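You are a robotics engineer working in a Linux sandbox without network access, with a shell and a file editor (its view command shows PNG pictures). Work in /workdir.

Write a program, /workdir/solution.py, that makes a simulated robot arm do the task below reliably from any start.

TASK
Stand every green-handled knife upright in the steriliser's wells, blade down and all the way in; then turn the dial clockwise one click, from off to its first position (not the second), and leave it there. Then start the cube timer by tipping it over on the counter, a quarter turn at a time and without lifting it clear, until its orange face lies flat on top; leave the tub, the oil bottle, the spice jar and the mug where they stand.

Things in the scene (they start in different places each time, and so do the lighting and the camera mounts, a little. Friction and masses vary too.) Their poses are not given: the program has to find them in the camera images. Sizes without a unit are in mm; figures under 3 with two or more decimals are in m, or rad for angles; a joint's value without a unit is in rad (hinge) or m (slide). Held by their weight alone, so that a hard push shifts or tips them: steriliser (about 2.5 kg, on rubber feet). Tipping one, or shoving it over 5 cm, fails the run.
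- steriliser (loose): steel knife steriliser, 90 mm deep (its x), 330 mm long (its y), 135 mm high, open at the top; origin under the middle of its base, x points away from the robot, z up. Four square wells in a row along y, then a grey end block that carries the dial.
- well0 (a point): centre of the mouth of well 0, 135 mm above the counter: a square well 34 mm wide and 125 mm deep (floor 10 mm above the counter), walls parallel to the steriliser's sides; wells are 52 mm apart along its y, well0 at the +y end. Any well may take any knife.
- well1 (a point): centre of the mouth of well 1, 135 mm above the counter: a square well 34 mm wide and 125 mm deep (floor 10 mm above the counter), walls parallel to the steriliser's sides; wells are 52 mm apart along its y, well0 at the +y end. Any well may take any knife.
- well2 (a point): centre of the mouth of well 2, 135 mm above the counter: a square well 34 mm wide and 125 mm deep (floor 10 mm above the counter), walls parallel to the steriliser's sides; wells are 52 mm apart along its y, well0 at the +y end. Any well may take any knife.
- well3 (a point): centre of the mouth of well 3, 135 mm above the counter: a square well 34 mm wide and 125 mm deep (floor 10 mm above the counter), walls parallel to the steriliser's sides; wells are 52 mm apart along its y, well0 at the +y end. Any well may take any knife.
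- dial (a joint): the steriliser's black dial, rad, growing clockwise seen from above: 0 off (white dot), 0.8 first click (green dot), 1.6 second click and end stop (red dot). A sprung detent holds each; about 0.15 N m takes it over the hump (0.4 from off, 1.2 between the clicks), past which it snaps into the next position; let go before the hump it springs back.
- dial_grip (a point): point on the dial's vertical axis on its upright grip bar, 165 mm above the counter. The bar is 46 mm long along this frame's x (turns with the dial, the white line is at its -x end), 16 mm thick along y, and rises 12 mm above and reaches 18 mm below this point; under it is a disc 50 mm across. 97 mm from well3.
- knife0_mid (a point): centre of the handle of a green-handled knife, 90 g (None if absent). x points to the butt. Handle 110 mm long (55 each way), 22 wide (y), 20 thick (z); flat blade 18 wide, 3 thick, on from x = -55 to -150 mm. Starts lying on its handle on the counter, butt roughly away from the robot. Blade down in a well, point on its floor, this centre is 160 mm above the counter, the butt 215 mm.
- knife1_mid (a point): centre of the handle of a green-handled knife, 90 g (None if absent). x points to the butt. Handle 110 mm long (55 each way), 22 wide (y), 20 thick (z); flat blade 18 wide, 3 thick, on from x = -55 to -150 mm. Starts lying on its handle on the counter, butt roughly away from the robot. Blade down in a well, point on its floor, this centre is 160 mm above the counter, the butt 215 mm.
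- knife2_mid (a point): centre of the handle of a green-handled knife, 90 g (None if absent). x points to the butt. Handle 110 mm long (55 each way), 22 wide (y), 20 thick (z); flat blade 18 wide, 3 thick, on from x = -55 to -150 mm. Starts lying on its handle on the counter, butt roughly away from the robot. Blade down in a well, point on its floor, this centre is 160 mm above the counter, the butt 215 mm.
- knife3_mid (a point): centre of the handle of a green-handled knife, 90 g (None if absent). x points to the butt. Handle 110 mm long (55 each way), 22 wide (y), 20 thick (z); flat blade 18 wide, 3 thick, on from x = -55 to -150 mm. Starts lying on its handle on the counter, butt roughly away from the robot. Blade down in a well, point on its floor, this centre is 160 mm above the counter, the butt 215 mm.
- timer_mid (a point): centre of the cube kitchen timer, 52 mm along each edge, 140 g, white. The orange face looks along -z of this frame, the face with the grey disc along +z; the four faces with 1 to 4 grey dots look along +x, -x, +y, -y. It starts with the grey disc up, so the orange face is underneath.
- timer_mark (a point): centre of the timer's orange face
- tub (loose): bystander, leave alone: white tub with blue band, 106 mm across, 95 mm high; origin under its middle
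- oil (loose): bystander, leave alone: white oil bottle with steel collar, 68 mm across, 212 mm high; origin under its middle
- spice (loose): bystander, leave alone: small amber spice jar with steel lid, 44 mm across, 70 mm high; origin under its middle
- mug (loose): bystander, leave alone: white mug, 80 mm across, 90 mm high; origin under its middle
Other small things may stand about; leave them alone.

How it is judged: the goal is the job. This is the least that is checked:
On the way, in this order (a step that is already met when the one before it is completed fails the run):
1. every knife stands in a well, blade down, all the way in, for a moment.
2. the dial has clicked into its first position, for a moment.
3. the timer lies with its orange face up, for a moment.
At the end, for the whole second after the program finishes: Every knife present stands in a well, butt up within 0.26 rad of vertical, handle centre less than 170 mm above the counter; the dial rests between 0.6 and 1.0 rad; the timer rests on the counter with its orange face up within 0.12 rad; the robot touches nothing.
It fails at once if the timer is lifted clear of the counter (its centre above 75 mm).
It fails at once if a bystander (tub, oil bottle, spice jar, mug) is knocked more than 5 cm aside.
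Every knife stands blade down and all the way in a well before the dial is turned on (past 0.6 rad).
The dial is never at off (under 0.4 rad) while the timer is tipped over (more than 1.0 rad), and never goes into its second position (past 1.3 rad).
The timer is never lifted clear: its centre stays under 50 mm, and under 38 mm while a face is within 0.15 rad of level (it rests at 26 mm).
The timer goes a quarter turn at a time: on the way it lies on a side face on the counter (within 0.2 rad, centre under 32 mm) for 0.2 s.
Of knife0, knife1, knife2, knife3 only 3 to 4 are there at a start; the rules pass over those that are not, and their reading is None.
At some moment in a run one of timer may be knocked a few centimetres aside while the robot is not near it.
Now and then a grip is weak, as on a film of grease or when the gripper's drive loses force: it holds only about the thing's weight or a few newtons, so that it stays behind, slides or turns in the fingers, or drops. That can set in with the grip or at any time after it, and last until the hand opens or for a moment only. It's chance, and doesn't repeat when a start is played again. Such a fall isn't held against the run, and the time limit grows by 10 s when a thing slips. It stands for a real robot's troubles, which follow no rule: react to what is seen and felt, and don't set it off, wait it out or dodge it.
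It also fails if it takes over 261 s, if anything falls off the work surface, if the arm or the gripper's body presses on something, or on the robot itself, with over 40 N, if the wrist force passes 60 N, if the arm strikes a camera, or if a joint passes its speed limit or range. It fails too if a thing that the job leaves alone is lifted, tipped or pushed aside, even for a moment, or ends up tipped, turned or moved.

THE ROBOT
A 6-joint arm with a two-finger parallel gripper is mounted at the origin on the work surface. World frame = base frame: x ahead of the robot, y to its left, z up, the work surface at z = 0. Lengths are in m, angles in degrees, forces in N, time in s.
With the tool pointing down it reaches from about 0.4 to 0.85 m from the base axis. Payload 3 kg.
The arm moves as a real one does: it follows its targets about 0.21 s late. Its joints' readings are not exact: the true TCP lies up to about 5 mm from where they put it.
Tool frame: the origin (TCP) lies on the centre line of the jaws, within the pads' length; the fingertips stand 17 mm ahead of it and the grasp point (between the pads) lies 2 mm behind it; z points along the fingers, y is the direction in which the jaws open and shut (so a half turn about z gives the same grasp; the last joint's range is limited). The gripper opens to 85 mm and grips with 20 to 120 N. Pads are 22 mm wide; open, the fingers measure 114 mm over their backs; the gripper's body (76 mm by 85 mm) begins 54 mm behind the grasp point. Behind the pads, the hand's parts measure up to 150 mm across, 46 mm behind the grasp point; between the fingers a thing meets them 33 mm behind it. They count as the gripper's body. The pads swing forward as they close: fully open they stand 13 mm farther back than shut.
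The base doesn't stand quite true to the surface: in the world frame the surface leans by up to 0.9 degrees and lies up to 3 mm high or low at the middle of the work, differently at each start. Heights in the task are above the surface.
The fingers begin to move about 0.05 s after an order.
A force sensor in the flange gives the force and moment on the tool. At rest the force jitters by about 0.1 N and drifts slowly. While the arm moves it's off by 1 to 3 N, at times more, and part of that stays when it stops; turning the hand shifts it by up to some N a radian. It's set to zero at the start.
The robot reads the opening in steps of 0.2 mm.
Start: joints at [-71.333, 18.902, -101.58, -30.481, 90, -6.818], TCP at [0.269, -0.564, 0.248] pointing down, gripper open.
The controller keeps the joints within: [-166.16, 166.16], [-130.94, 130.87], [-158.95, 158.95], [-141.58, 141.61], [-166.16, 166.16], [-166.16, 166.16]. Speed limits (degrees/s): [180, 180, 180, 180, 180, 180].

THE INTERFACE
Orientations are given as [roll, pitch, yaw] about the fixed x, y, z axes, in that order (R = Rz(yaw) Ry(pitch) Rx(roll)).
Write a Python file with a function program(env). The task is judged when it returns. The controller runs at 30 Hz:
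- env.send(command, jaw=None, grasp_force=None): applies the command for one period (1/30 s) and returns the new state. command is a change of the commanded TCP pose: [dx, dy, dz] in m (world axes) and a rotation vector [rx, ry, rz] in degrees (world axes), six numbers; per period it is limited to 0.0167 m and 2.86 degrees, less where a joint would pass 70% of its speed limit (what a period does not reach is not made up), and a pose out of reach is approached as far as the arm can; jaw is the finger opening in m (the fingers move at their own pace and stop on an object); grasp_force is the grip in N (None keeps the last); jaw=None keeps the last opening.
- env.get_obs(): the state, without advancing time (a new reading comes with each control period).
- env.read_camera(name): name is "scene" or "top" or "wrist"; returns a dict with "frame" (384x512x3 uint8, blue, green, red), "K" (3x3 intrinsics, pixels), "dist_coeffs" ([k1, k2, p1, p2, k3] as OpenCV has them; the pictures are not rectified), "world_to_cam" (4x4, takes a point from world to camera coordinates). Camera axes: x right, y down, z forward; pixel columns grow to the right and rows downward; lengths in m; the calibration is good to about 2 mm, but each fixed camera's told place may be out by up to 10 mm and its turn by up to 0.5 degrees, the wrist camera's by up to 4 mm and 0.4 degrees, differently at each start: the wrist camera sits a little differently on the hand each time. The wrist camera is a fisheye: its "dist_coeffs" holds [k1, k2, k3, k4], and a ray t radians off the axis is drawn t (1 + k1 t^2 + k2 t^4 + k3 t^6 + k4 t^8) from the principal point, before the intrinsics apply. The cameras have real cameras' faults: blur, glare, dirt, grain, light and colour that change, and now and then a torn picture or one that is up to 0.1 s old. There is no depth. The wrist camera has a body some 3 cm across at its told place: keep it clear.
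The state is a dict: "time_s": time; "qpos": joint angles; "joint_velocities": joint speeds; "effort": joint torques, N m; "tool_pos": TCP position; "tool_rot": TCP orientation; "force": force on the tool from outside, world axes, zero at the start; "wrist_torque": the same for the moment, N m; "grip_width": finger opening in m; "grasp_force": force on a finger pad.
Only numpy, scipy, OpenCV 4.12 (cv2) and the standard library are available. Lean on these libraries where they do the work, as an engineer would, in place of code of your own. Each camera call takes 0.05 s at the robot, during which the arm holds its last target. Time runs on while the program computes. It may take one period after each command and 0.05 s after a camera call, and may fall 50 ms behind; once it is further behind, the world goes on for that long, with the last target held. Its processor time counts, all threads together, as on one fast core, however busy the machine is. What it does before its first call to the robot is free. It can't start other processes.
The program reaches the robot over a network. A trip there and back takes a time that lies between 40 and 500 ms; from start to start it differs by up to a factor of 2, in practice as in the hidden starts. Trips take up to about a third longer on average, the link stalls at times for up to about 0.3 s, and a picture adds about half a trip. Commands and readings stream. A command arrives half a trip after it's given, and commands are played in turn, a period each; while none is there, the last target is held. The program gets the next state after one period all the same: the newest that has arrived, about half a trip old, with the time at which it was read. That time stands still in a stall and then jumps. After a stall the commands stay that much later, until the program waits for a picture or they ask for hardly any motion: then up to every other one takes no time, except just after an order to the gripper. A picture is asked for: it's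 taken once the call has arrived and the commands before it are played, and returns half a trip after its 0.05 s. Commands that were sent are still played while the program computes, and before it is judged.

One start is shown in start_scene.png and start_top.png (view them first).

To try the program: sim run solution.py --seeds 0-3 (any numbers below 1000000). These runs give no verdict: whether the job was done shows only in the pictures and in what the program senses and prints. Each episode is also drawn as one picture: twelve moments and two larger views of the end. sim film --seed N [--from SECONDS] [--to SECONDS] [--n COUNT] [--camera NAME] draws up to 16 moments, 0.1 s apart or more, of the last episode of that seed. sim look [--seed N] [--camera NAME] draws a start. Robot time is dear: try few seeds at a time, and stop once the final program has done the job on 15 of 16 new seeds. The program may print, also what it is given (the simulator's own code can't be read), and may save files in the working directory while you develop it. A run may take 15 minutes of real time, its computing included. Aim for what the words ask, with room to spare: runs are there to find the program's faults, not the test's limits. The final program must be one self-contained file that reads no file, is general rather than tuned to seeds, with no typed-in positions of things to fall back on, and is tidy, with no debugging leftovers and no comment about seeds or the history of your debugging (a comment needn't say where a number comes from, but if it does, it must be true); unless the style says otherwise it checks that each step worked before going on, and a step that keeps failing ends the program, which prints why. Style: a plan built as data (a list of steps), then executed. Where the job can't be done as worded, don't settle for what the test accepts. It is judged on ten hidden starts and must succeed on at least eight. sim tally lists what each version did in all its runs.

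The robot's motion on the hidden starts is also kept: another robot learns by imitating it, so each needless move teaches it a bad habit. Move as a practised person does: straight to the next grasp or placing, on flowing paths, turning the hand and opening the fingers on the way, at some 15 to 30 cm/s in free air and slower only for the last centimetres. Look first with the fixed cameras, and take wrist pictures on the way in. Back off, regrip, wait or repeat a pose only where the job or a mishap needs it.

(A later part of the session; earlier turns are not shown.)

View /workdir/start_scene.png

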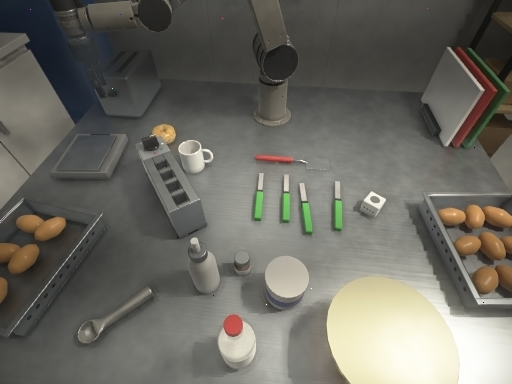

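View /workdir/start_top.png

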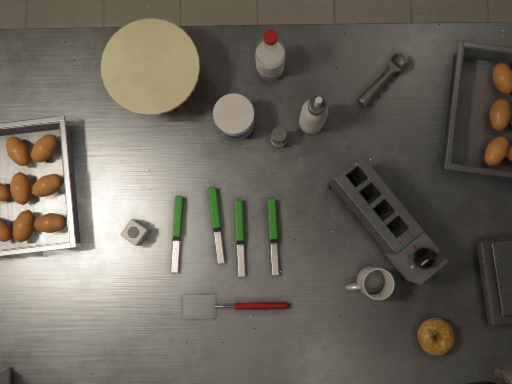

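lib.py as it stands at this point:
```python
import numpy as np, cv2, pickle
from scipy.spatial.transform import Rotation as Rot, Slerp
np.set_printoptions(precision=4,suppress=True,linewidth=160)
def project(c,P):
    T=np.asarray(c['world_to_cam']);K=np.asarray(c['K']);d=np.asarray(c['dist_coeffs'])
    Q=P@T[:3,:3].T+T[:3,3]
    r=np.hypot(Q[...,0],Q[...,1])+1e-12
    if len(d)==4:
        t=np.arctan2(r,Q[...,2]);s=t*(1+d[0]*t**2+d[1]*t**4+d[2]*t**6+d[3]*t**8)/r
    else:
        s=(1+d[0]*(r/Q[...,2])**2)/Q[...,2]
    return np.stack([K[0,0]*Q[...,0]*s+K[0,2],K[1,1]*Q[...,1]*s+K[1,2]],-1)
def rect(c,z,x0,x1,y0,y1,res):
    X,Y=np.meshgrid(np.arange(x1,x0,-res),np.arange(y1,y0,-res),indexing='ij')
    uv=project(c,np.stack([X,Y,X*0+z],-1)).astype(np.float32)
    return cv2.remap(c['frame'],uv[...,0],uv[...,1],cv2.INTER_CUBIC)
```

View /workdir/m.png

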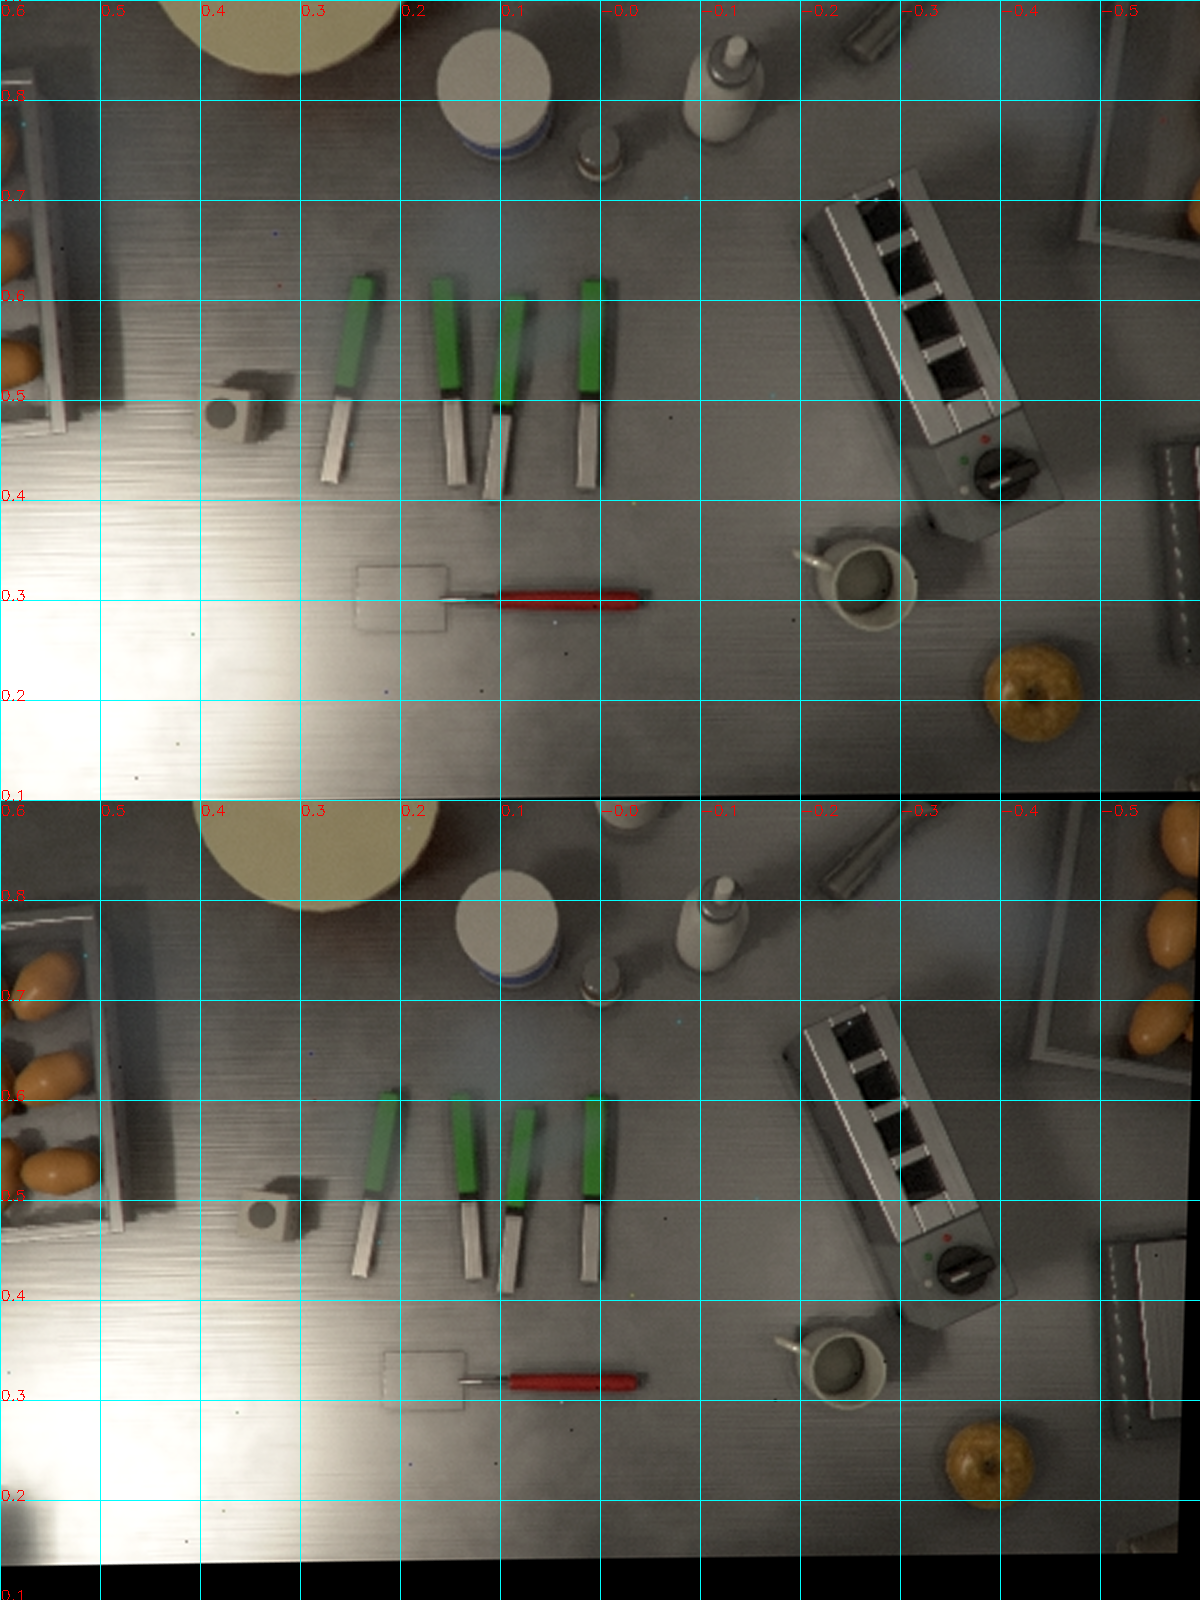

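```bash
cd /workdir; cat > ex1.py <<'E'
import numpy as np, pickle
from scipy.spatial.transform import Rotation as Rot, Slerp
def TR(yaw,tilt): return Rot.from_euler('z',yaw,degrees=True)*Rot.from_euler('y',-tilt,degrees=True)*Rot.from_euler('x',180,degrees=True)
def program(env):
    o=env.get_obs();S={'p':np.array(o['tool_pos']),'R':Rot.from_euler('xyz',o['tool_rot'],degrees=True)}
    log=[];pics=[]
    def step(p,R,jaw=None):
        o=env.send(np.r_[p-S['p'],(R*S['R'].inv()).as_rotvec(degrees=True)],jaw=jaw);S['p']=p;S['R']=R
        log.append(dict(o,cp=p,cR=R.as_matrix()))
    def go(p,R,jaw=None):
        p=np.array(p);p0,R0=S['p'],S['R']
        T=max(np.linalg.norm(p-p0)/.2,np.degrees((R*R0.inv()).magnitude())/35,.5);n=int(T*30)
        sl=Slerp([0,1],Rot.concatenate([R0,R]))
        for i in range(1,n+1):
            s=(1-np.cos(np.pi*i/n))/2;step(p0+(p-p0)*s,sl(s),jaw)
        a=env.read_camera('wrist')
        for i in range(12):step(p,R)
        pics.append(dict(early=a,i=len(log),obs=log[-1],**{n:env.read_camera(n) for n in('wrist','scene','top')}))
    go([.50,-.30,.28],TR(-45,0))
    go([.58,.01,.09],TR(0,-15))
    go([.58,.01,.08],TR(0,-15),.045)
    go([.57,-.1,.30],TR(-30,35),.022)
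    go([.665,-.255,.33],TR(-65,70))
    go([.56,-.30,.33],TR(-65,70),0.0)
    go([.432,-.36,.26],TR(-65,0),.04)
    go([.45,.1,.26],TR(0,0),.085)
    go([.42,.365,.11],TR(0,45))
    go([.58,.365,.13],TR(0,-45))
    pickle.dump((log,pics),open('/workdir/data/ex1.pkl','wb'))
E
sim run ex1.py --seeds 0; python3 -c "
from lib import *
log,pics=pickle.load(open('data/ex1.pkl','rb'))
for p in pics:
  o=p['obs'];R=Rot.from_euler('xyz',o['tool_rot'],degrees=True)
  C=np.linalg.inv(p['wrist']['world_to_cam']);E=np.linalg.inv(p['early']['world_to_cam'])
  print(o['qpos'].round(1),((o['tool_pos']-o['cp'])*1e3).round(1),(R*Rot.from_matrix(o['cR']).inv()).as_rotvec(degrees=True).round(2),o['force'].round(1),R.inv().apply(C[:3,3]-o['tool_pos']),(E-C)[:3,3])
print(R.as_matrix().T@C[:3,:3])
for c in ('wrist','scene'):
  I=[p[c]['frame'] for p in pics]+[pics[0]['early']['frame'],pics[4]['top']['frame']]
  cv2.imwrite(f'm_{c}.png',np.vstack([np.hstack(I[k*4:k*4+4]) for k in range(3)]))
"
```

View /workdir/m_wrist.png

View /workdir/m_scene.png

```text
seed 0: ran (27.37 s)
  peaks (forces smoothed over 0.04 s; joint_speed as a share of its limit): {'wrist_N': 1.36, 'joint_speed': 0.69}
seed 0 drawn, picture: /workdir/pics/film_5_0.png
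1 run
[ -38.3   10.3 -106.4  -26.8   90.     6.7] [-0.1 -0.3  0.8] [-0.06 -0.08 -0.02] [-3.9  0.3 -0.5] [ 0.0707 -0.011  -0.1242] [-0.0117 -0.011   0.0006]
[  -5.9   31.8 -105.2  -32.2   88.4   -5.6] [ 0.2 -0.7  0.8] [-0.07 -0.13 -0.02] [-9.3 -3.7  1.7] [ 0.0707 -0.011  -0.1242] [-0.0048 -0.0143  0.0069]
[  -5.8   33.  -105.5  -33.7   88.5   -5.6] [ 0.4 -0.2  0.9] [ 0.   -0.1  -0.01] [-9.1 -3.7  2.3] [ 0.0706 -0.0109 -0.1242] [ 0.0008 -0.0002  0.0042]
[ -14.    18.7 -132.2  -95.    81.    13.1] [0.2 0.6 1. ] [-0.02 -0.09  0.12] [-4.2 -1.1 -4.4] [ 0.0708 -0.0106 -0.1243] [ 0.0079  0.0084 -0.0127]
[ -14.7   57.4  -91.6 -119.4   43.7   22.3] [-0.2 -0.   0.1] [-0.02  0.04  0.02] [ 1.7 -4.9 -6.2] [ 0.0708 -0.0109 -0.1243] [-0.006   0.0054 -0.0002]
[ -22.9   53.1 -109.2 -136.2   50.9   17.2] [ 0.5 -0.3  0. ] [-0.06 -0.06 -0.1 ] [ 2.6 -5.1 -6.5] [ 0.0708 -0.0107 -0.1245] [ 0.0311  0.0109 -0.0031]
[ -47.4    8.7 -112.4  -31.3   90.    17.7] [-0.2  0.2  1.2] [-0.15 -0.09 -0.04] [-0.2  0.3 -0.4] [ 0.0708 -0.0109 -0.1246] [0.0011 0.0077 0.    ]
[   3.2   -7.3 -128.8  -31.5   90.     3.3] [-0.2 -0.4  0.4] [-0.02 -0.05 -0.02] [-9.  -4.1 -0.2] [ 0.0707 -0.011  -0.1243] [-0.0022 -0.0139 -0.0002]
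[  42.2   61.8 -130.3 -136.8   62.7   33.5] [  1.9 -11.9   7.2] [-0.04  2.    0.06] [-6.9 -3.6 -4.2] [ 0.0706 -0.0109 -0.1243] [ 0.0095 -0.0136  0.0102]
[ 20.6  67.8 -16.1  51.  104.7  14.4] [  1.5 -10.5   7.8] [-0.12  1.77  0.15] [-7.7 -3.4  5.6] [ 0.0711 -0.0103 -0.1242] [-0.0038  0.0041  0.0067]
[[ 0.0004 -0.96   -0.2801]
 [ 1.      0.0004  0.0002]
 [-0.0001 -0.2801  0.96  ]]
```

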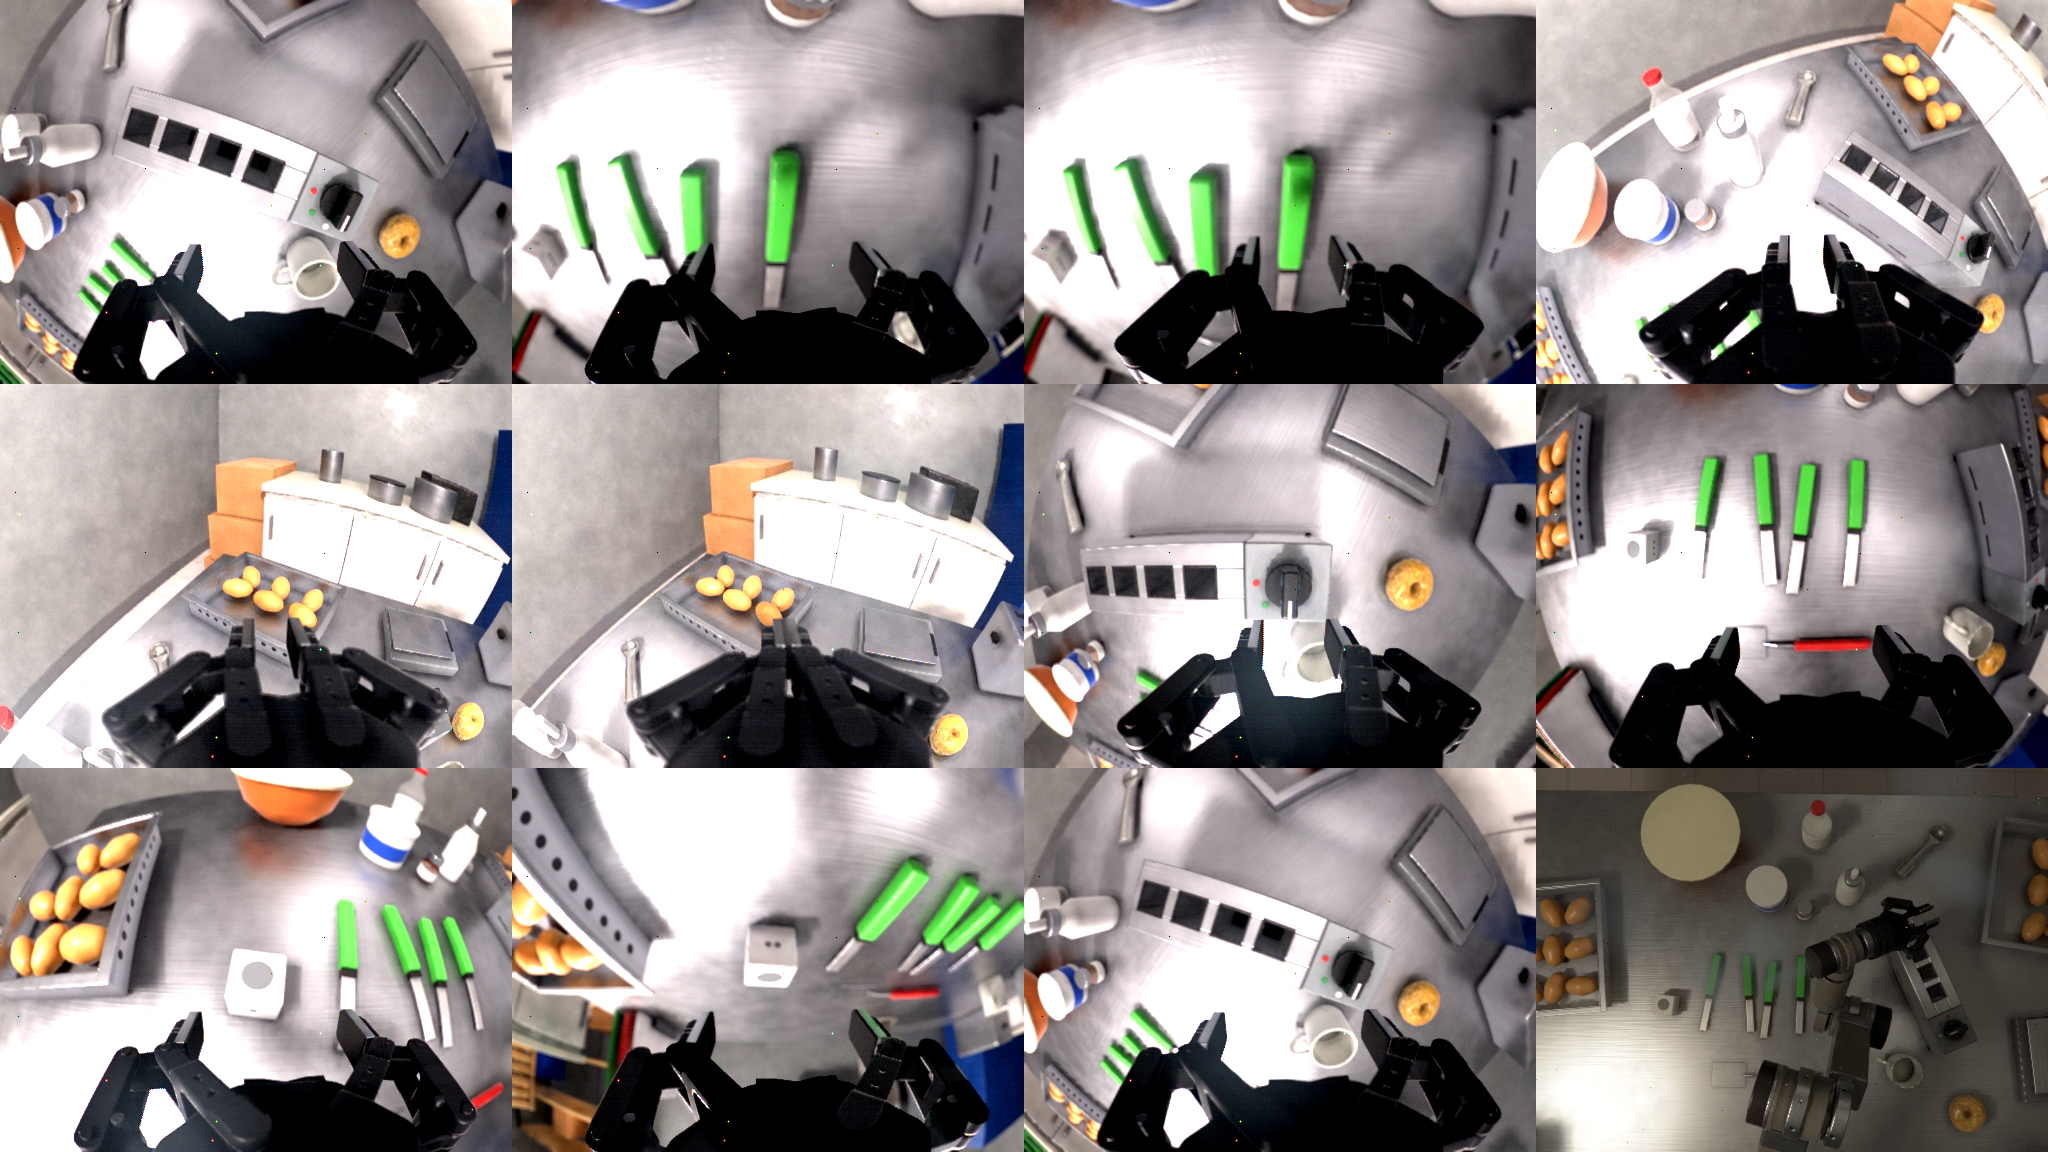

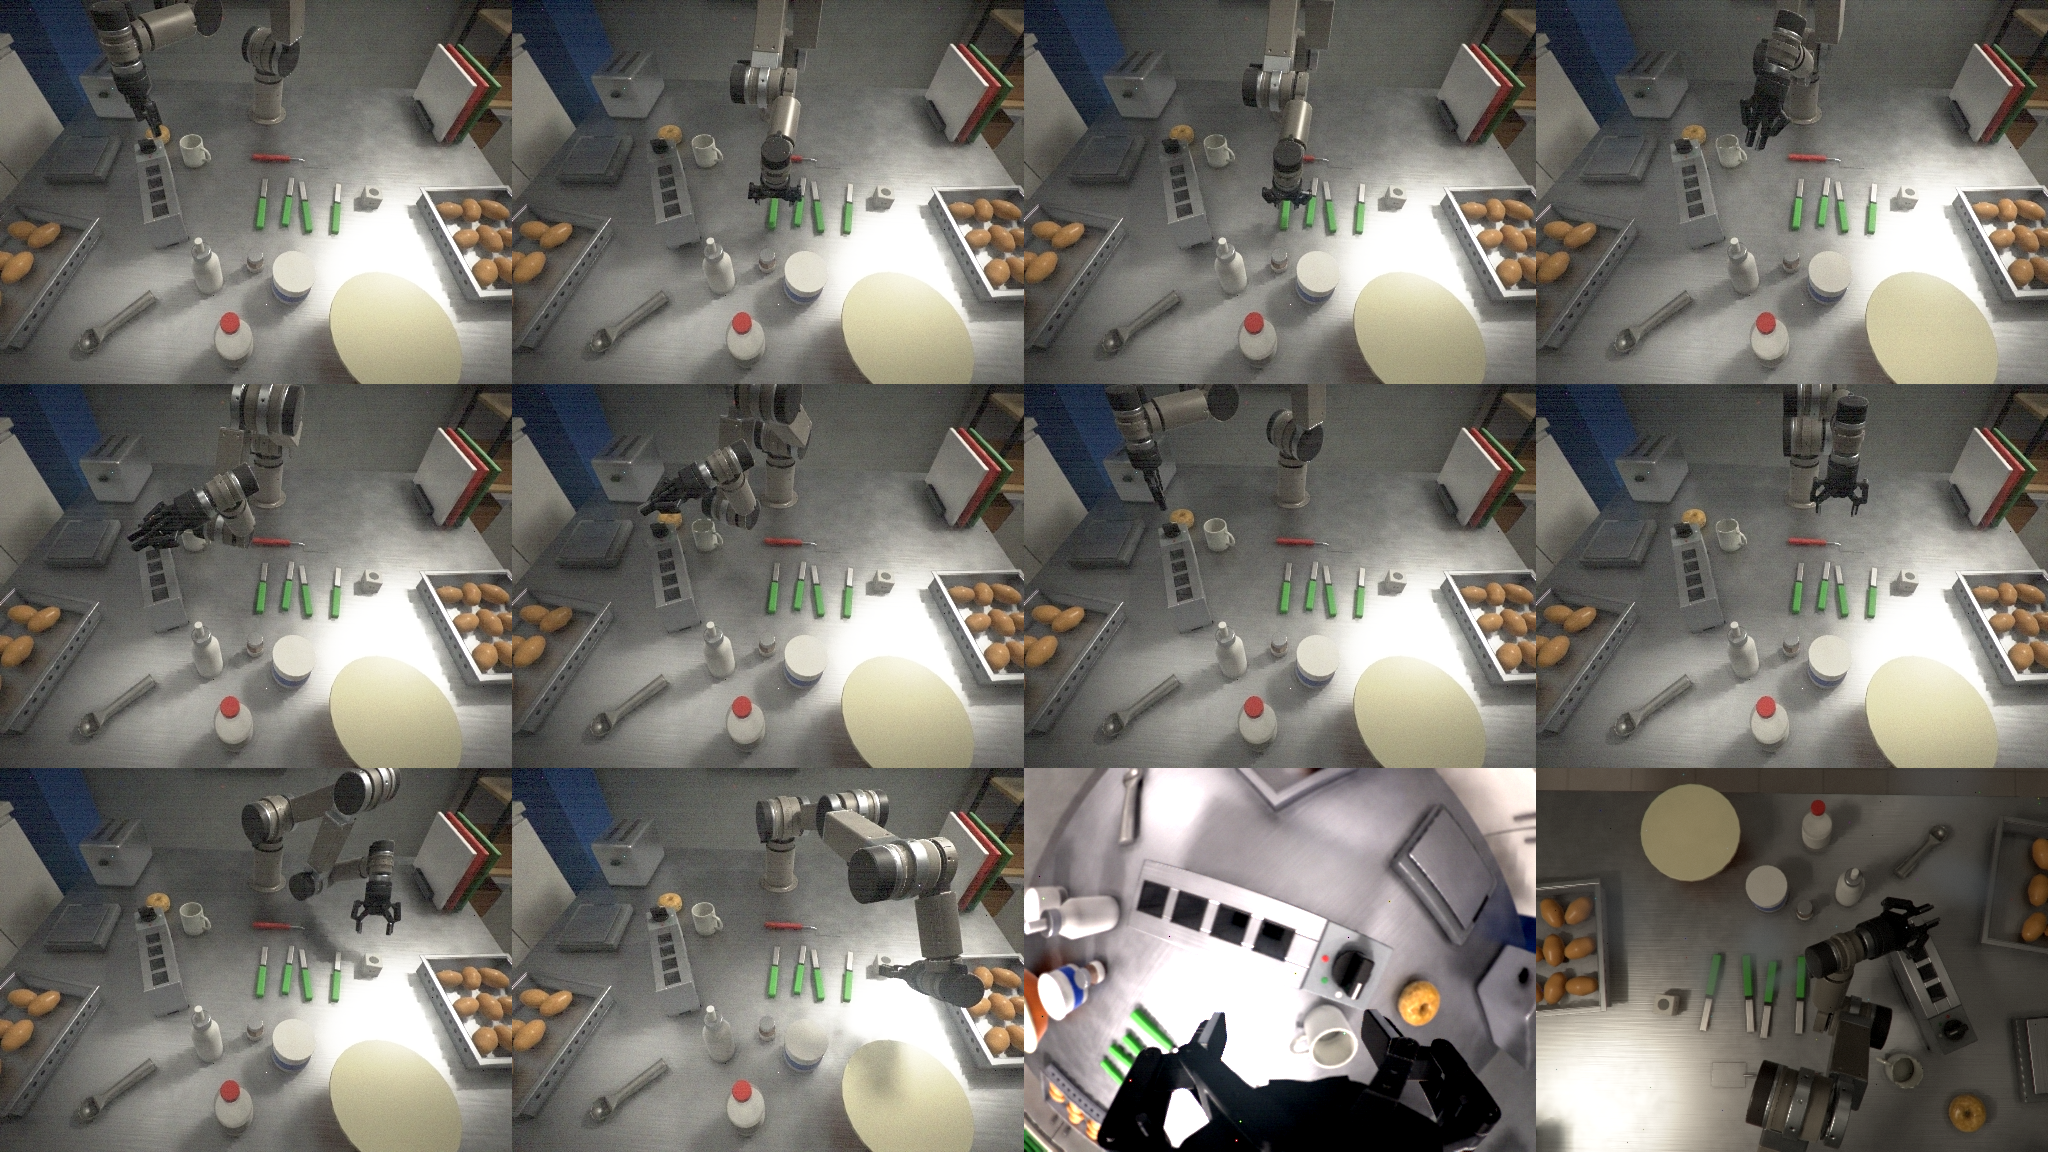

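```bash
cd /workdir; cat > fitk.py <<'E'
from lib import *
from scipy.optimize import least_squares
log,pics=pickle.load(open('data/ex1.pkl','rb'))
Q=np.radians([o['qpos'] for o in log]);P=np.array([o['tool_pos'] for o in log]);R=Rot.from_euler('xyz',[o['tool_rot'] for o in log],degrees=True).as_matrix()
r=np.c_[np.cos(Q[:,0]),np.sin(Q[:,0]),0*Q[:,0]];n=np.c_[-r[:,1],r[:,0],r[:,2]];z=np.array([0,0,1.])+0*r
d=lambda a:r*np.sin(a)[:,None]+z*np.cos(a)[:,None]
a2=Q[:,1];a3=a2-Q[:,2];a4=a3+Q[:,3]
A=np.stack([z,d(a2),d(a3),d(a4),n,R[:,:,2],r,d(a2+np.pi/2),d(a3+np.pi/2)],-1).reshape(-1,9)
for k in (9,6):
  x=np.linalg.lstsq(A[:,:k],P.ravel(),rcond=None)[0];print(x,np.std(A[:,:k]@x-P.ravel()))
for i in [p['i']-1 for p in pics]:
  F=np.c_[d(a4)[i],n[i],d(a4+np.pi/2)[i]];print(np.degrees(Q[i,4:]),F.T@R[i,:,2],F.T@R[i,:,0])
t=np.array([o['time_s'] for o in log]);print(np.diff(t)[:140].round(3))
for o in log[30:130:3]:print(round(o['time_s'],2),o['cp'],o['tool_pos'],o['force'].round(1),o['grip_width'])
print([o['grip_width'] for o in log[130:200]])
E
python3 fitk.py
```

```text
[ 0.2755  0.3619  0.3148  0.232   0.0742  0.2099 -0.      0.      0.    ] 4.507862253358864e-16
[0.2755 0.3619 0.3148 0.232  0.0742 0.2099] 2.628269400337346e-16
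[90.0011  6.7124] [0. 0. 1.] [ 0.9931 -0.1169  0.    ]
[88.4356 -5.6208] [ 0.     -0.0273  0.9996] [0.9952 0.0979 0.0027]
[88.5063 -5.6305] [ 0.     -0.0261  0.9997] [0.9952 0.0981 0.0026]
[80.9619 13.1381] [-0.     -0.1571  0.9876] [ 0.9738 -0.2245 -0.0357]
[43.7311 22.3091] [ 0.     -0.7226  0.6913] [ 0.9251 -0.2624 -0.2743]
[50.8666 17.184 ] [ 0.     -0.6311  0.7757] [ 0.9554 -0.2292 -0.1865]
[89.9655 17.6674] [-0.     -0.0006  1.    ] [ 0.9528 -0.3035 -0.0002]
[89.9727  3.2503] [-0.     -0.0005  1.    ] [ 0.9984 -0.0567 -0.    ]
[62.731  33.4943] [ 0.     -0.4582  0.8889] [ 0.8339 -0.4905 -0.2528]
[104.6602  14.3998] [-0.      0.2531  0.9674] [ 0.9686 -0.2406  0.0629]
[0.033 0.033 0.033 0.033 0.033 0.033 0.033 0.033 0.033 0.033 0.033 0.033 0.033 0.033 0.033 0.033 0.033 0.033 0.033 0.033 0.033 0.033 0.033 0.033 0.033 0.033
 0.033 0.033 0.033 0.033 0.033 0.033 0.033 0.033 0.033 0.033 0.033 0.033 0.033 0.033 0.033 0.033 0.033 0.033 0.033 0.033 0.033 0.033 0.033 0.033 0.033 0.183
 0.033 0.033 0.033 0.033 0.033 0.033 0.033 0.033 0.033 0.033 0.033 0.492 0.033 0.033 0.033 0.033 0.033 0.033 0.033 0.033 0.033 0.033 0.033 0.033 0.033 0.033
 0.033 0.033 0.033 0.033 0.033 0.033 0.033 0.033 0.033 0.033 0.033 0.033 0.033 0.033 0.033 0.033 0.033 0.033 0.033 0.033 0.033 0.033 0.033 0.033 0.033 0.033
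 0.033 0.033 0.033 0.033 0.033 0.033 0.033 0.033 0.033 0.033 0.033 0.033 0.033 0.033 0.183 0.033 0.033 0.033 0.033 0.033 0.033 0.033 0.033 0.033 0.033 0.033
 0.492 0.033 0.033 0.033 0.033 0.033 0.033 0.033 0.033 0.033]
1.0 [ 0.4188 -0.3927  0.2687] [ 0.3651 -0.4581  0.2635] [-1.7  0.1 -1.3] 0.085337
1.1 [ 0.4381 -0.3706  0.2714] [ 0.3858 -0.4351  0.2666] [-1.8 -0.  -0.7] 0.085337
1.2 [ 0.4557 -0.3506  0.2738] [ 0.4062 -0.4118  0.2694] [-0.9  1.2 -0.9] 0.085337
1.3 [ 0.4709 -0.3332  0.2759] [ 0.4257 -0.389   0.2718] [-3.7 -0.2 -0.3] 0.085337
1.4 [ 0.4833 -0.319   0.2777] [ 0.443  -0.3666  0.272 ] [-2.4  1.8 -0.6] 0.085337
1.5 [ 0.4925 -0.3086  0.279 ] [ 0.4584 -0.3463  0.2721] [-2.6  1.5 -0.6] 0.085337
1.6 [ 0.4981 -0.3022  0.2797] [ 0.4723 -0.3301  0.2751] [-2.8  1.4 -0.3] 0.085337
1.7 [ 0.5  -0.3   0.28] [ 0.4834 -0.3172  0.2784] [-3.1  0.2 -0.5] 0.085337
1.95 [ 0.5  -0.3   0.28] [ 0.4976 -0.3022  0.2816] [-2.4  0.4 -0.4] 0.085337
2.05 [ 0.5  -0.3   0.28] [ 0.4991 -0.3009  0.2812] [-3.1 -0.  -0.6] 0.085337
2.15 [ 0.5  -0.3   0.28] [ 0.4996 -0.3004  0.2809] [-3.7  0.3 -0.9] 0.085337
2.25 [ 0.5  -0.3   0.28] [ 0.4999 -0.3003  0.2808] [-3.9  0.3 -0.5] 0.085337
2.81 [ 0.5006 -0.2977  0.2786] [ 0.5001 -0.3002  0.2806] [-3.7  0.2 -0.3] 0.085337
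2.91 [ 0.5023 -0.291   0.2745] [ 0.5001 -0.3001  0.2805] [-3.5 -0.5 -0.4] 0.085337
3.01 [ 0.5052 -0.28    0.2677] [ 0.5009 -0.2987  0.2803] [-4.2 -0.8  0. ] 0.085337
3.11 [ 0.509  -0.265   0.2585] [ 0.5032 -0.2947  0.2794] [-2.6 -0.   1.2] 0.085337
3.21 [ 0.5138 -0.2465  0.2472] [ 0.5045 -0.2859  0.273 ] [-4.3 -1.3 -0.2] 0.085337
3.31 [ 0.5193 -0.225   0.2341] [ 0.5076 -0.2736  0.265 ] [-3.1 -1.8 -0. ] 0.085337
3.41 [ 0.5255 -0.2012  0.2195] [ 0.5117 -0.2576  0.2548] [-5.6 -1.2  0.7] 0.085337
3.51 [ 0.5321 -0.1758  0.2039] [ 0.5168 -0.2385  0.2429] [-3.9 -0.3 -0.7] 0.085337
3.61 [ 0.5389 -0.1494  0.1877] [ 0.5226 -0.2168  0.2296] [-5.5 -0.3 -1.7] 0.085337
3.71 [ 0.5457 -0.1229  0.1715] [ 0.5289 -0.1929  0.215 ] [-5.9 -2.4  0.8] 0.085337
3.81 [ 0.5524 -0.0971  0.1556] [ 0.5355 -0.1677  0.1996] [-5.6 -1.7 -0.1] 0.085337
3.91 [ 0.5587 -0.0727  0.1407] [ 0.5422 -0.1418  0.1837] [-5.5 -1.3  0.2] 0.085337
4.01 [ 0.5644 -0.0503  0.127 ] [ 0.5469 -0.1153  0.1659] [-7.  -0.6  1.1] 0.085337
4.11 [ 0.5695 -0.0308  0.115 ] [ 0.551  -0.0897  0.1486] [-6.9 -2.4  1.7] 0.085337
4.21 [ 0.5737 -0.0146  0.1051] [ 0.5568 -0.0664  0.1344] [-6.7 -2.8  1.9] 0.085337
4.31 [ 0.5768 -0.0022  0.0975] [ 0.5619 -0.0454  0.1215] [-8.3 -2.5  0.8] 0.085337
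4.41 [0.579  0.006  0.0925] [ 0.5665 -0.0273  0.1105] [-9.6 -1.5  1.8] 0.085337
4.51 [0.5799 0.0097 0.0902] [ 0.5714 -0.0128  0.1024] [-8.5 -3.1  1.1] 0.085337
4.76 [0.58 0.01 0.09] [0.5793 0.0063 0.0926] [-9.2 -4.   1.4] 0.085337
4.86 [0.58 0.01 0.09] [0.5804 0.0082 0.0918] [-9.3 -4.1  1.5] 0.085337
4.96 [0.58 0.01 0.09] [0.5802 0.009  0.0911] [-9.4 -3.6  1.6] 0.085337
5.06 [0.58 0.01 0.09] [0.5802 0.0093 0.0908] [-9.3 -3.8  1.5] 0.085337
[0.085337, 0.085337, 0.085337, 0.085337, 0.08400099999999999, 0.079826, 0.075484, 0.070975, 0.066299, 0.061456, 0.056613, 0.051602999999999996, 0.046592999999999996, 0.04509, 0.04509, 0.044923, 0.044923, 0.044923, 0.044923, 0.044923, 0.044923, 0.044923, 0.044923, 0.044923, 0.044923, 0.044923, 0.044923, 0.044923, 0.044923, 0.044923, 0.044923, 0.043587, 0.039078, 0.034235, 0.029224999999999998, 0.024215, 0.022210999999999998, 0.022043999999999998, 0.022043999999999998, 0.022043999999999998, 0.022043999999999998, 0.022043999999999998, 0.022043999999999998, 0.022043999999999998, 0.022043999999999998, 0.022043999999999998, 0.022043999999999998, 0.022043999999999998, 0.022043999999999998, 0.022043999999999998, 0.022043999999999998, 0.022043999999999998, 0.022043999999999998, 0.022043999999999998, 0.022043999999999998, 0.022043999999999998, 0.022043999999999998, 0.022043999999999998, 0.022043999999999998, 0.022043999999999998, 0.022043999999999998, 0.022043999999999998, 0.022043999999999998, 0.022043999999999998, 0.022043999999999998, 0.022043999999999998, 0.022043999999999998, 0.022043999999999998, 0.022043999999999998, 0.022043999999999998]
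```

```bash
cd /workdir; cat >> lib.py <<'E'
def TR(yaw,tilt): return (Rot.from_euler('z',yaw,degrees=True)*Rot.from_euler('y',-tilt,degrees=True)*Rot.from_euler('x',180,degrees=True)).as_matrix()
def ik(p,R):
    w=np.array(p)-.2099*R[:,2];rr=np.hypot(*w[:2])
    q1=np.arctan2(w[1],w[0])-np.arcsin(.0742/rr)
    r=np.array([np.cos(q1),np.sin(q1),0]);n=np.array([-r[1],r[0],0]);z=np.array([0,0,1.])
    t=R[:,2];q5=np.arccos(-t@n);a4=np.arctan2(-t[2],t@r)
    if a4<-np.pi/2:a4+=2*np.pi
    d4=r*np.sin(a4)+z*np.cos(a4);e4=r*np.cos(a4)-z*np.sin(a4)
    q6=np.arctan2(R[:,0]@(-np.sin(q5)*n-np.cos(q5)*e4),R[:,0]@d4)
    j4=w-.232*d4;u,v=j4@r,j4[2]-.2755
    c=(u*u+v*v-.3619**2-.3148**2)/(2*.3619*.3148)
    if abs(c)>1:return None,j4
    e=np.arccos(c);a2=np.arctan2(u,v)-np.arctan2(.3148*np.sin(e),.3619+.3148*c)
    return np.degrees([q1,a2,-e,a4-a2-e,q5,q6]),j4
E
python3 -c "
from lib import *
print(ik([.56,-.3,.33],TR(-65,70)))
for nm,p in (('w0',[.665,-.255,.185]),('w3',[.52,-.325,.185])):
  print(nm)
  for yaw in list(range(-170,-50,15))+[-20,25,55,70,85,100,115]:
    s='%5d '%yaw
    for tilt in (35,45,55,65,75):
      q,j=ik(p,TR(yaw,tilt))
      s+='|'+(' '*30 if q is None else '%4d %4d %3d %4d z%.2f r%.2f'%(*q[2:],j[2],np.hypot(*j[:2])))
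    print(s)
print('timer')
for yaw in range(-150,181,15):
    s='%5d '%yaw
    for tilt in (-50,-45,-35,35,45):
      q,j=ik([.485,.365,.035],TR(yaw,tilt))
      s+='|'+(' '*30 if q is None else '%4d %4d %3d %4d z%.2f r%.2f'%(*q[2:],j[2],np.hypot(*j[:2])))
    print(s)
for p in ([.6,0,.012],[.6,.25,.012]):
  for t in (-15,-25,-35,-45):print(p,t,ik(p,TR(0,t)))
"
```

```text
(array([ -22.9483,   52.9552, -109.4378, -136.2804,   50.9937,   17.1458]), array([ 0.3826, -0.0814,  0.1935]))
w0
 -170 | -34   30  72  153 z0.48 r0.62|                              |                              |                              |                              
 -155 | -48   17  66  140 z0.46 r0.59| -25   39  60  145 z0.47 r0.64|                              |                              |                              
 -140 | -62    2  60  126 z0.44 r0.56| -50   17  53  132 z0.44 r0.59| -32   37  47  140 z0.45 r0.63|                              |                              
 -125 | -75  -15  56  110 z0.40 r0.52| -70   -6  48  116 z0.41 r0.54| -62    6  40  123 z0.41 r0.57| -49   25  32  134 z0.42 r0.60| -15   60  27  148 z0.43 r0.66
 -110 | -86  -34  55   93 z0.36 r0.49| -85  -32  45   96 z0.35 r0.50| -84  -28  35  101 z0.34 r0.50| -81  -19  26  108 z0.34 r0.51| -74    0  17  122 z0.36 r0.54
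  -95 | -95  -54  55   74 z0.32 r0.46| -95  -60  45   75 z0.29 r0.46| -96  -66  35   75 z0.26 r0.46| -94  -73  25   74 z0.22 r0.46| -90  -83  16   69 z0.16 r0.47
  -80 |-100  -72  59   56 z0.28 r0.44|-100  -83  50   55 z0.24 r0.44| -98  -95  41   51 z0.19 r0.44| -90 -107  33   45 z0.13 r0.46| -74 -118  26   32 z0.05 r0.50
  -65 |-103  -86  66   39 z0.25 r0.43|-102 -100  59   36 z0.20 r0.42| -97 -113  52   32 z0.15 r0.43| -87 -124  46   26 z0.09 r0.46| -71 -132  41   17 z0.03 r0.49
  -20 |-107 -101  94   -6 z0.22 r0.40|-106 -118  96   -6 z0.17 r0.40|-101 -131  97   -5 z0.12 r0.41| -92 -142  98   -4 z0.06 r0.42| -81 -149  99   -2 z0.02 r0.45
   25 |-105  -76 119  -55 z0.28 r0.42|-106  -88 128  -54 z0.24 r0.41|-105 -101 137  -50 z0.18 r0.41| -98 -114 146  -44 z0.12 r0.42| -83 -126 153  -32 z0.05 r0.46
   55 | -93  -38 124  -92 z0.36 r0.46| -94  -37 134  -95 z0.35 r0.46| -94  -34 144 -100 z0.34 r0.46| -92  -27 153 -107 z0.34 r0.47| -87   -8 162 -120 z0.35 r0.49
   70 | -82  -19 123 -109 z0.40 r0.50| -79  -11 132 -115 z0.40 r0.51| -74    0 140 -122 z0.41 r0.53| -64   17 147 -133 z0.42 r0.56| -44   45 153 -148 z0.43 r0.61
   85 | -69   -1 119 -125 z0.43 r0.54| -61   11 126 -131 z0.44 r0.56| -48   28 132 -139 z0.45 r0.60| -25   52 138 -148 z0.45 r0.64|                              
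  100 | -56   13 114 -139 z0.46 r0.57| -39   31 119 -145 z0.47 r0.61|                              |                              |                              
  115 | -41   26 108 -152 z0.47 r0.60|                              |                              |                              |                              
w3
 -170 | -76    7  67  144 z0.46 r0.50| -62   23  62  149 z0.47 r0.55| -45   42  59  155 z0.48 r0.60| -11   70  56  161 z0.47 r0.65|                              
 -155 | -85   -4  62  130 z0.44 r0.47| -76    9  55  136 z0.45 r0.51| -63   25  50  144 z0.46 r0.55| -46   46  45  153 z0.46 r0.60|  -7   78  42  163 z0.45 r0.66
 -140 | -96  -20  57  115 z0.41 r0.44| -90   -9  49  121 z0.42 r0.46| -83    4  42  129 z0.43 r0.49| -71   22  36  140 z0.44 r0.53| -52   47  31  153 z0.44 r0.59
 -125 |-106  -38  55   98 z0.38 r0.40|-104  -34  45  103 z0.37 r0.41|-101  -26  36  110 z0.37 r0.43| -96  -13  28  119 z0.38 r0.45| -85   10  20  134 z0.40 r0.49
 -110 |-114  -59  55   80 z0.34 r0.37|-114  -62  45   82 z0.31 r0.37|-115  -65  35   85 z0.29 r0.37|-114  -67  25   87 z0.26 r0.37|-114  -68  15   90 z0.24 r0.38
  -95 |-119  -79  58   61 z0.29 r0.35|-120  -90  48   61 z0.26 r0.35|-118 -101  39   59 z0.21 r0.35|-113 -114  29   54 z0.15 r0.36|-100 -128  21   42 z0.07 r0.39
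  -80 |-123  -95  64   43 z0.26 r0.33|-122 -111  56   42 z0.21 r0.33|-117 -125  48   38 z0.16 r0.34|-108 -137  41   31 z0.10 r0.36| -94 -146  35   21 z0.03 r0.40
  -65 |-125 -107  72   27 z0.24 r0.32|-123 -124  66   25 z0.19 r0.32|-117 -139  61   22 z0.13 r0.33|-108 -150  57   17 z0.07 r0.35| -95 -157  53   11 z0.02 r0.38
  -20 |-128 -113 103  -19 z0.23 r0.30|-126 -131 107  -18 z0.18 r0.30|-121 -146 111  -15 z0.12 r0.31|-112 -158 114  -12 z0.07 r0.32|-101 -165 117   -7 z0.02 r0.35
   25 |-122  -71 123  -72 z0.32 r0.33|-125  -80 133  -73 z0.29 r0.32|-126  -88 143  -73 z0.25 r0.32|-125  -98 153  -72 z0.21 r0.31|-121 -111 163  -66 z0.15 r0.32
   55 |-106  -30 123 -108 z0.40 r0.39|-104  -23 132 -114 z0.40 r0.40|-100  -11 140 -121 z0.41 r0.42| -93    4 147 -132 z0.42 r0.45| -79   28 153 -147 z0.43 r0.50
   70 | -96  -13 120 -124 z0.43 r0.43| -90   -1 127 -130 z0.44 r0.46| -81   13 133 -138 z0.45 r0.49| -69   31 138 -148 z0.45 r0.53| -52   53 142 -159 z0.45 r0.59
   85 | -85    0 115 -138 z0.46 r0.47| -75   14 120 -143 z0.47 r0.50| -63   31 125 -150 z0.47 r0.55| -46   50 128 -158 z0.47 r0.60| -16   76 130 -166 z0.46 r0.65
  100 | -76   10 108 -150 z0.47 r0.50| -63   26 112 -155 z0.48 r0.54| -45   45 115 -160 z0.48 r0.59| -16   70 118 -165 z0.48 r0.64|                              
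  115 | -68   17 102 -161 z0.48 r0.52| -52   35 104 -164 z0.49 r0.57| -27   57 106 -167 z0.49 r0.63|                              |                              
timer
 -150 |-106 -152  90  179 z-0.01 r0.30|-110 -147  90  179 z0.02 r0.30|-117 -134  90  179 z0.07 r0.30| -75    1  89  179 z0.34 r0.54| -58   20  89  179 z0.35 r0.59
 -135 |-107 -151 105  166 z-0.00 r0.30|-112 -146 103  165 z0.02 r0.29|-118 -133 100  164 z0.08 r0.30| -75    0  82  169 z0.34 r0.54| -59   19  81  171 z0.35 r0.59
 -120 |-110 -145 119  151 z0.01 r0.30|-114 -140 116  150 z0.04 r0.29|-119 -127 110  148 z0.09 r0.30| -79   -4  75  158 z0.33 r0.52| -64   14  73  162 z0.34 r0.58
 -105 |-114 -133 130  133 z0.05 r0.30|-117 -128 126  132 z0.07 r0.30|-121 -117 117  131 z0.12 r0.31| -84  -12  69  147 z0.32 r0.50| -72    5  65  152 z0.33 r0.55
  -90 |-119 -113 137  112 z0.10 r0.31|-120 -109 132  112 z0.12 r0.31|-121 -101 122  112 z0.16 r0.32| -92  -23  63  134 z0.30 r0.48| -82   -7  57  140 z0.31 r0.51
  -75 |-119  -82 139   88 z0.17 r0.34|-119  -82 134   90 z0.18 r0.34|-119  -81 124   94 z0.20 r0.34|-100  -38  58  119 z0.27 r0.44| -94  -26  51  126 z0.28 r0.47
  -60 |-111  -49 137   67 z0.24 r0.39|-112  -54 133   70 z0.24 r0.38|-113  -60 124   76 z0.24 r0.38|-107  -57  55  103 z0.24 r0.41|-104  -49  46  108 z0.24 r0.42
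  -45 | -98  -22 132   49 z0.29 r0.45|-101  -29 128   53 z0.28 r0.44|-106  -41 121   59 z0.27 r0.42|-113  -77  55   85 z0.20 r0.37|-112  -77  45   88 z0.18 r0.38
  -30 | -84   -3 124   35 z0.31 r0.51| -89  -11 122   39 z0.31 r0.49| -97  -26 116   45 z0.30 r0.45|-116  -96  57   66 z0.15 r0.35|-113 -103  47   67 z0.12 r0.35
  -15 | -71   11 116   24 z0.33 r0.55| -78    2 114   27 z0.33 r0.53| -89  -14 110   32 z0.32 r0.49|-116 -113  62   48 z0.12 r0.33|-112 -123  53   47 z0.07 r0.33
    0 | -60   21 107   15 z0.34 r0.59| -68   11 106   17 z0.34 r0.56| -82   -6 104   20 z0.33 r0.51|-116 -124  69   31 z0.09 r0.32|-110 -136  63   29 z0.04 r0.32
   15 | -52   27  99    7 z0.35 r0.61| -61   18  98    8 z0.35 r0.58| -77    0  97   10 z0.34 r0.53|-116 -131  79   15 z0.08 r0.31|-110 -144  76   14 z0.02 r0.31
   30 | -48   30  89    0 z0.35 r0.62| -58   20  89    0 z0.35 r0.59| -75    1  89    0 z0.34 r0.54|-117 -134  90    0 z0.07 r0.30|-110 -147  90    0 z0.02 r0.30
   45 | -49   29  80   -7 z0.35 r0.62| -59   19  81   -8 z0.35 r0.59| -75    0  82  -10 z0.34 r0.54|-118 -133 100  -15 z0.08 r0.30|-112 -146 103  -14 z0.02 r0.29
   60 | -54   24  71  -15 z0.34 r0.60| -64   14  73  -17 z0.34 r0.58| -79   -4  75  -21 z0.33 r0.52|-119 -127 110  -31 z0.09 r0.30|-114 -140 116  -29 z0.04 r0.29
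   75 | -64   14  63  -25 z0.33 r0.57| -72    5  65  -27 z0.33 r0.55| -84  -12  69  -32 z0.32 r0.50|-121 -117 117  -48 z0.12 r0.31|-117 -128 126  -47 z0.07 r0.30
   90 | -76    0  54  -36 z0.31 r0.53| -82   -7  57  -39 z0.31 r0.51| -92  -23  63  -45 z0.30 r0.48|-121 -101 122  -67 z0.16 r0.32|-120 -109 132  -67 z0.12 r0.31
  105 | -90  -18  47  -50 z0.28 r0.48| -94  -26  51  -53 z0.28 r0.47|-100  -38  58  -60 z0.27 r0.44|-119  -81 124  -85 z0.20 r0.34|-119  -82 134  -89 z0.18 r0.34
  120 |-103  -45  42  -67 z0.24 r0.43|-104  -49  46  -71 z0.24 r0.42|-107  -57  55  -76 z0.24 r0.41|-113  -60 124 -103 z0.24 r0.38|-112  -54 133 -109 z0.24 r0.38
  135 |-111  -77  40  -89 z0.17 r0.38|-112  -77  45  -91 z0.18 r0.38|-113  -77  55  -94 z0.20 r0.37|-106  -41 121 -120 z0.27 r0.42|-101  -29 128 -126 z0.28 r0.44
  150 |-111 -106  42 -113 z0.10 r0.35|-113 -103  47 -112 z0.12 r0.35|-116  -96  57 -113 z0.15 r0.35| -97  -26 116 -134 z0.30 r0.45| -89  -11 122 -140 z0.31 r0.49
  165 |-108 -127  49 -134 z0.05 r0.33|-112 -123  53 -132 z0.07 r0.33|-116 -113  62 -131 z0.12 r0.33| -89  -14 110 -147 z0.32 r0.49| -78    2 114 -152 z0.33 r0.53
  180 |-106 -141  60 -151 z0.01 r0.32|-110 -136  63 -150 z0.04 r0.32|-116 -124  69 -148 z0.09 r0.32| -82   -6 104 -159 z0.33 r0.51| -68   11 106 -162 z0.34 r0.56
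[0.6, 0, 0.012] -15 (array([  -6.5113,   43.919 , -102.3328,  -41.3442,   88.3181,   -6.2912]), array([0.4316, 0.0254, 0.2744]))
[0.6, 0, 0.012] -25 (array([ -6.1849,  45.5495, -91.1562, -21.8335,  87.3903,  -5.6093]), array([0.4795, 0.0227, 0.2998]))
[0.6, 0, 0.012] -35 (array([ -5.9119,  49.8935, -77.7139,  -2.7509,  86.6131,  -4.8484]), array([0.531 , 0.0196, 0.3165]))
[0.6, 0, 0.012] -45 (array([ -5.6898,  56.8751, -61.4163,  16.5671,  85.98  ,  -4.0299]), array([0.5848, 0.0163, 0.3241]))
[0.6, 0.25, 0.012] -15 (array([ 14.8297,  48.5008, -91.8476, -35.8266,  93.7983,  14.3456]), array([0.4372, 0.1925, 0.2729]))
[0.6, 0.25, 0.012] -25 (array([ 14.1384,  50.725 , -80.335 , -16.7283,  95.9252,  12.8599]), array([0.4837, 0.1984, 0.2978]))
[0.6, 0.25, 0.012] -35 (array([ 13.5544,  55.7073, -65.8848,   2.6512,  97.7255,  11.1712]), array([0.534 , 0.2051, 0.3145]))
[0.6, 0.25, 0.012] -45 (array([ 13.0754,  63.9699, -46.8744,  23.4032,  99.2052,   9.3264]), array([0.5865, 0.2124, 0.3223]))
```

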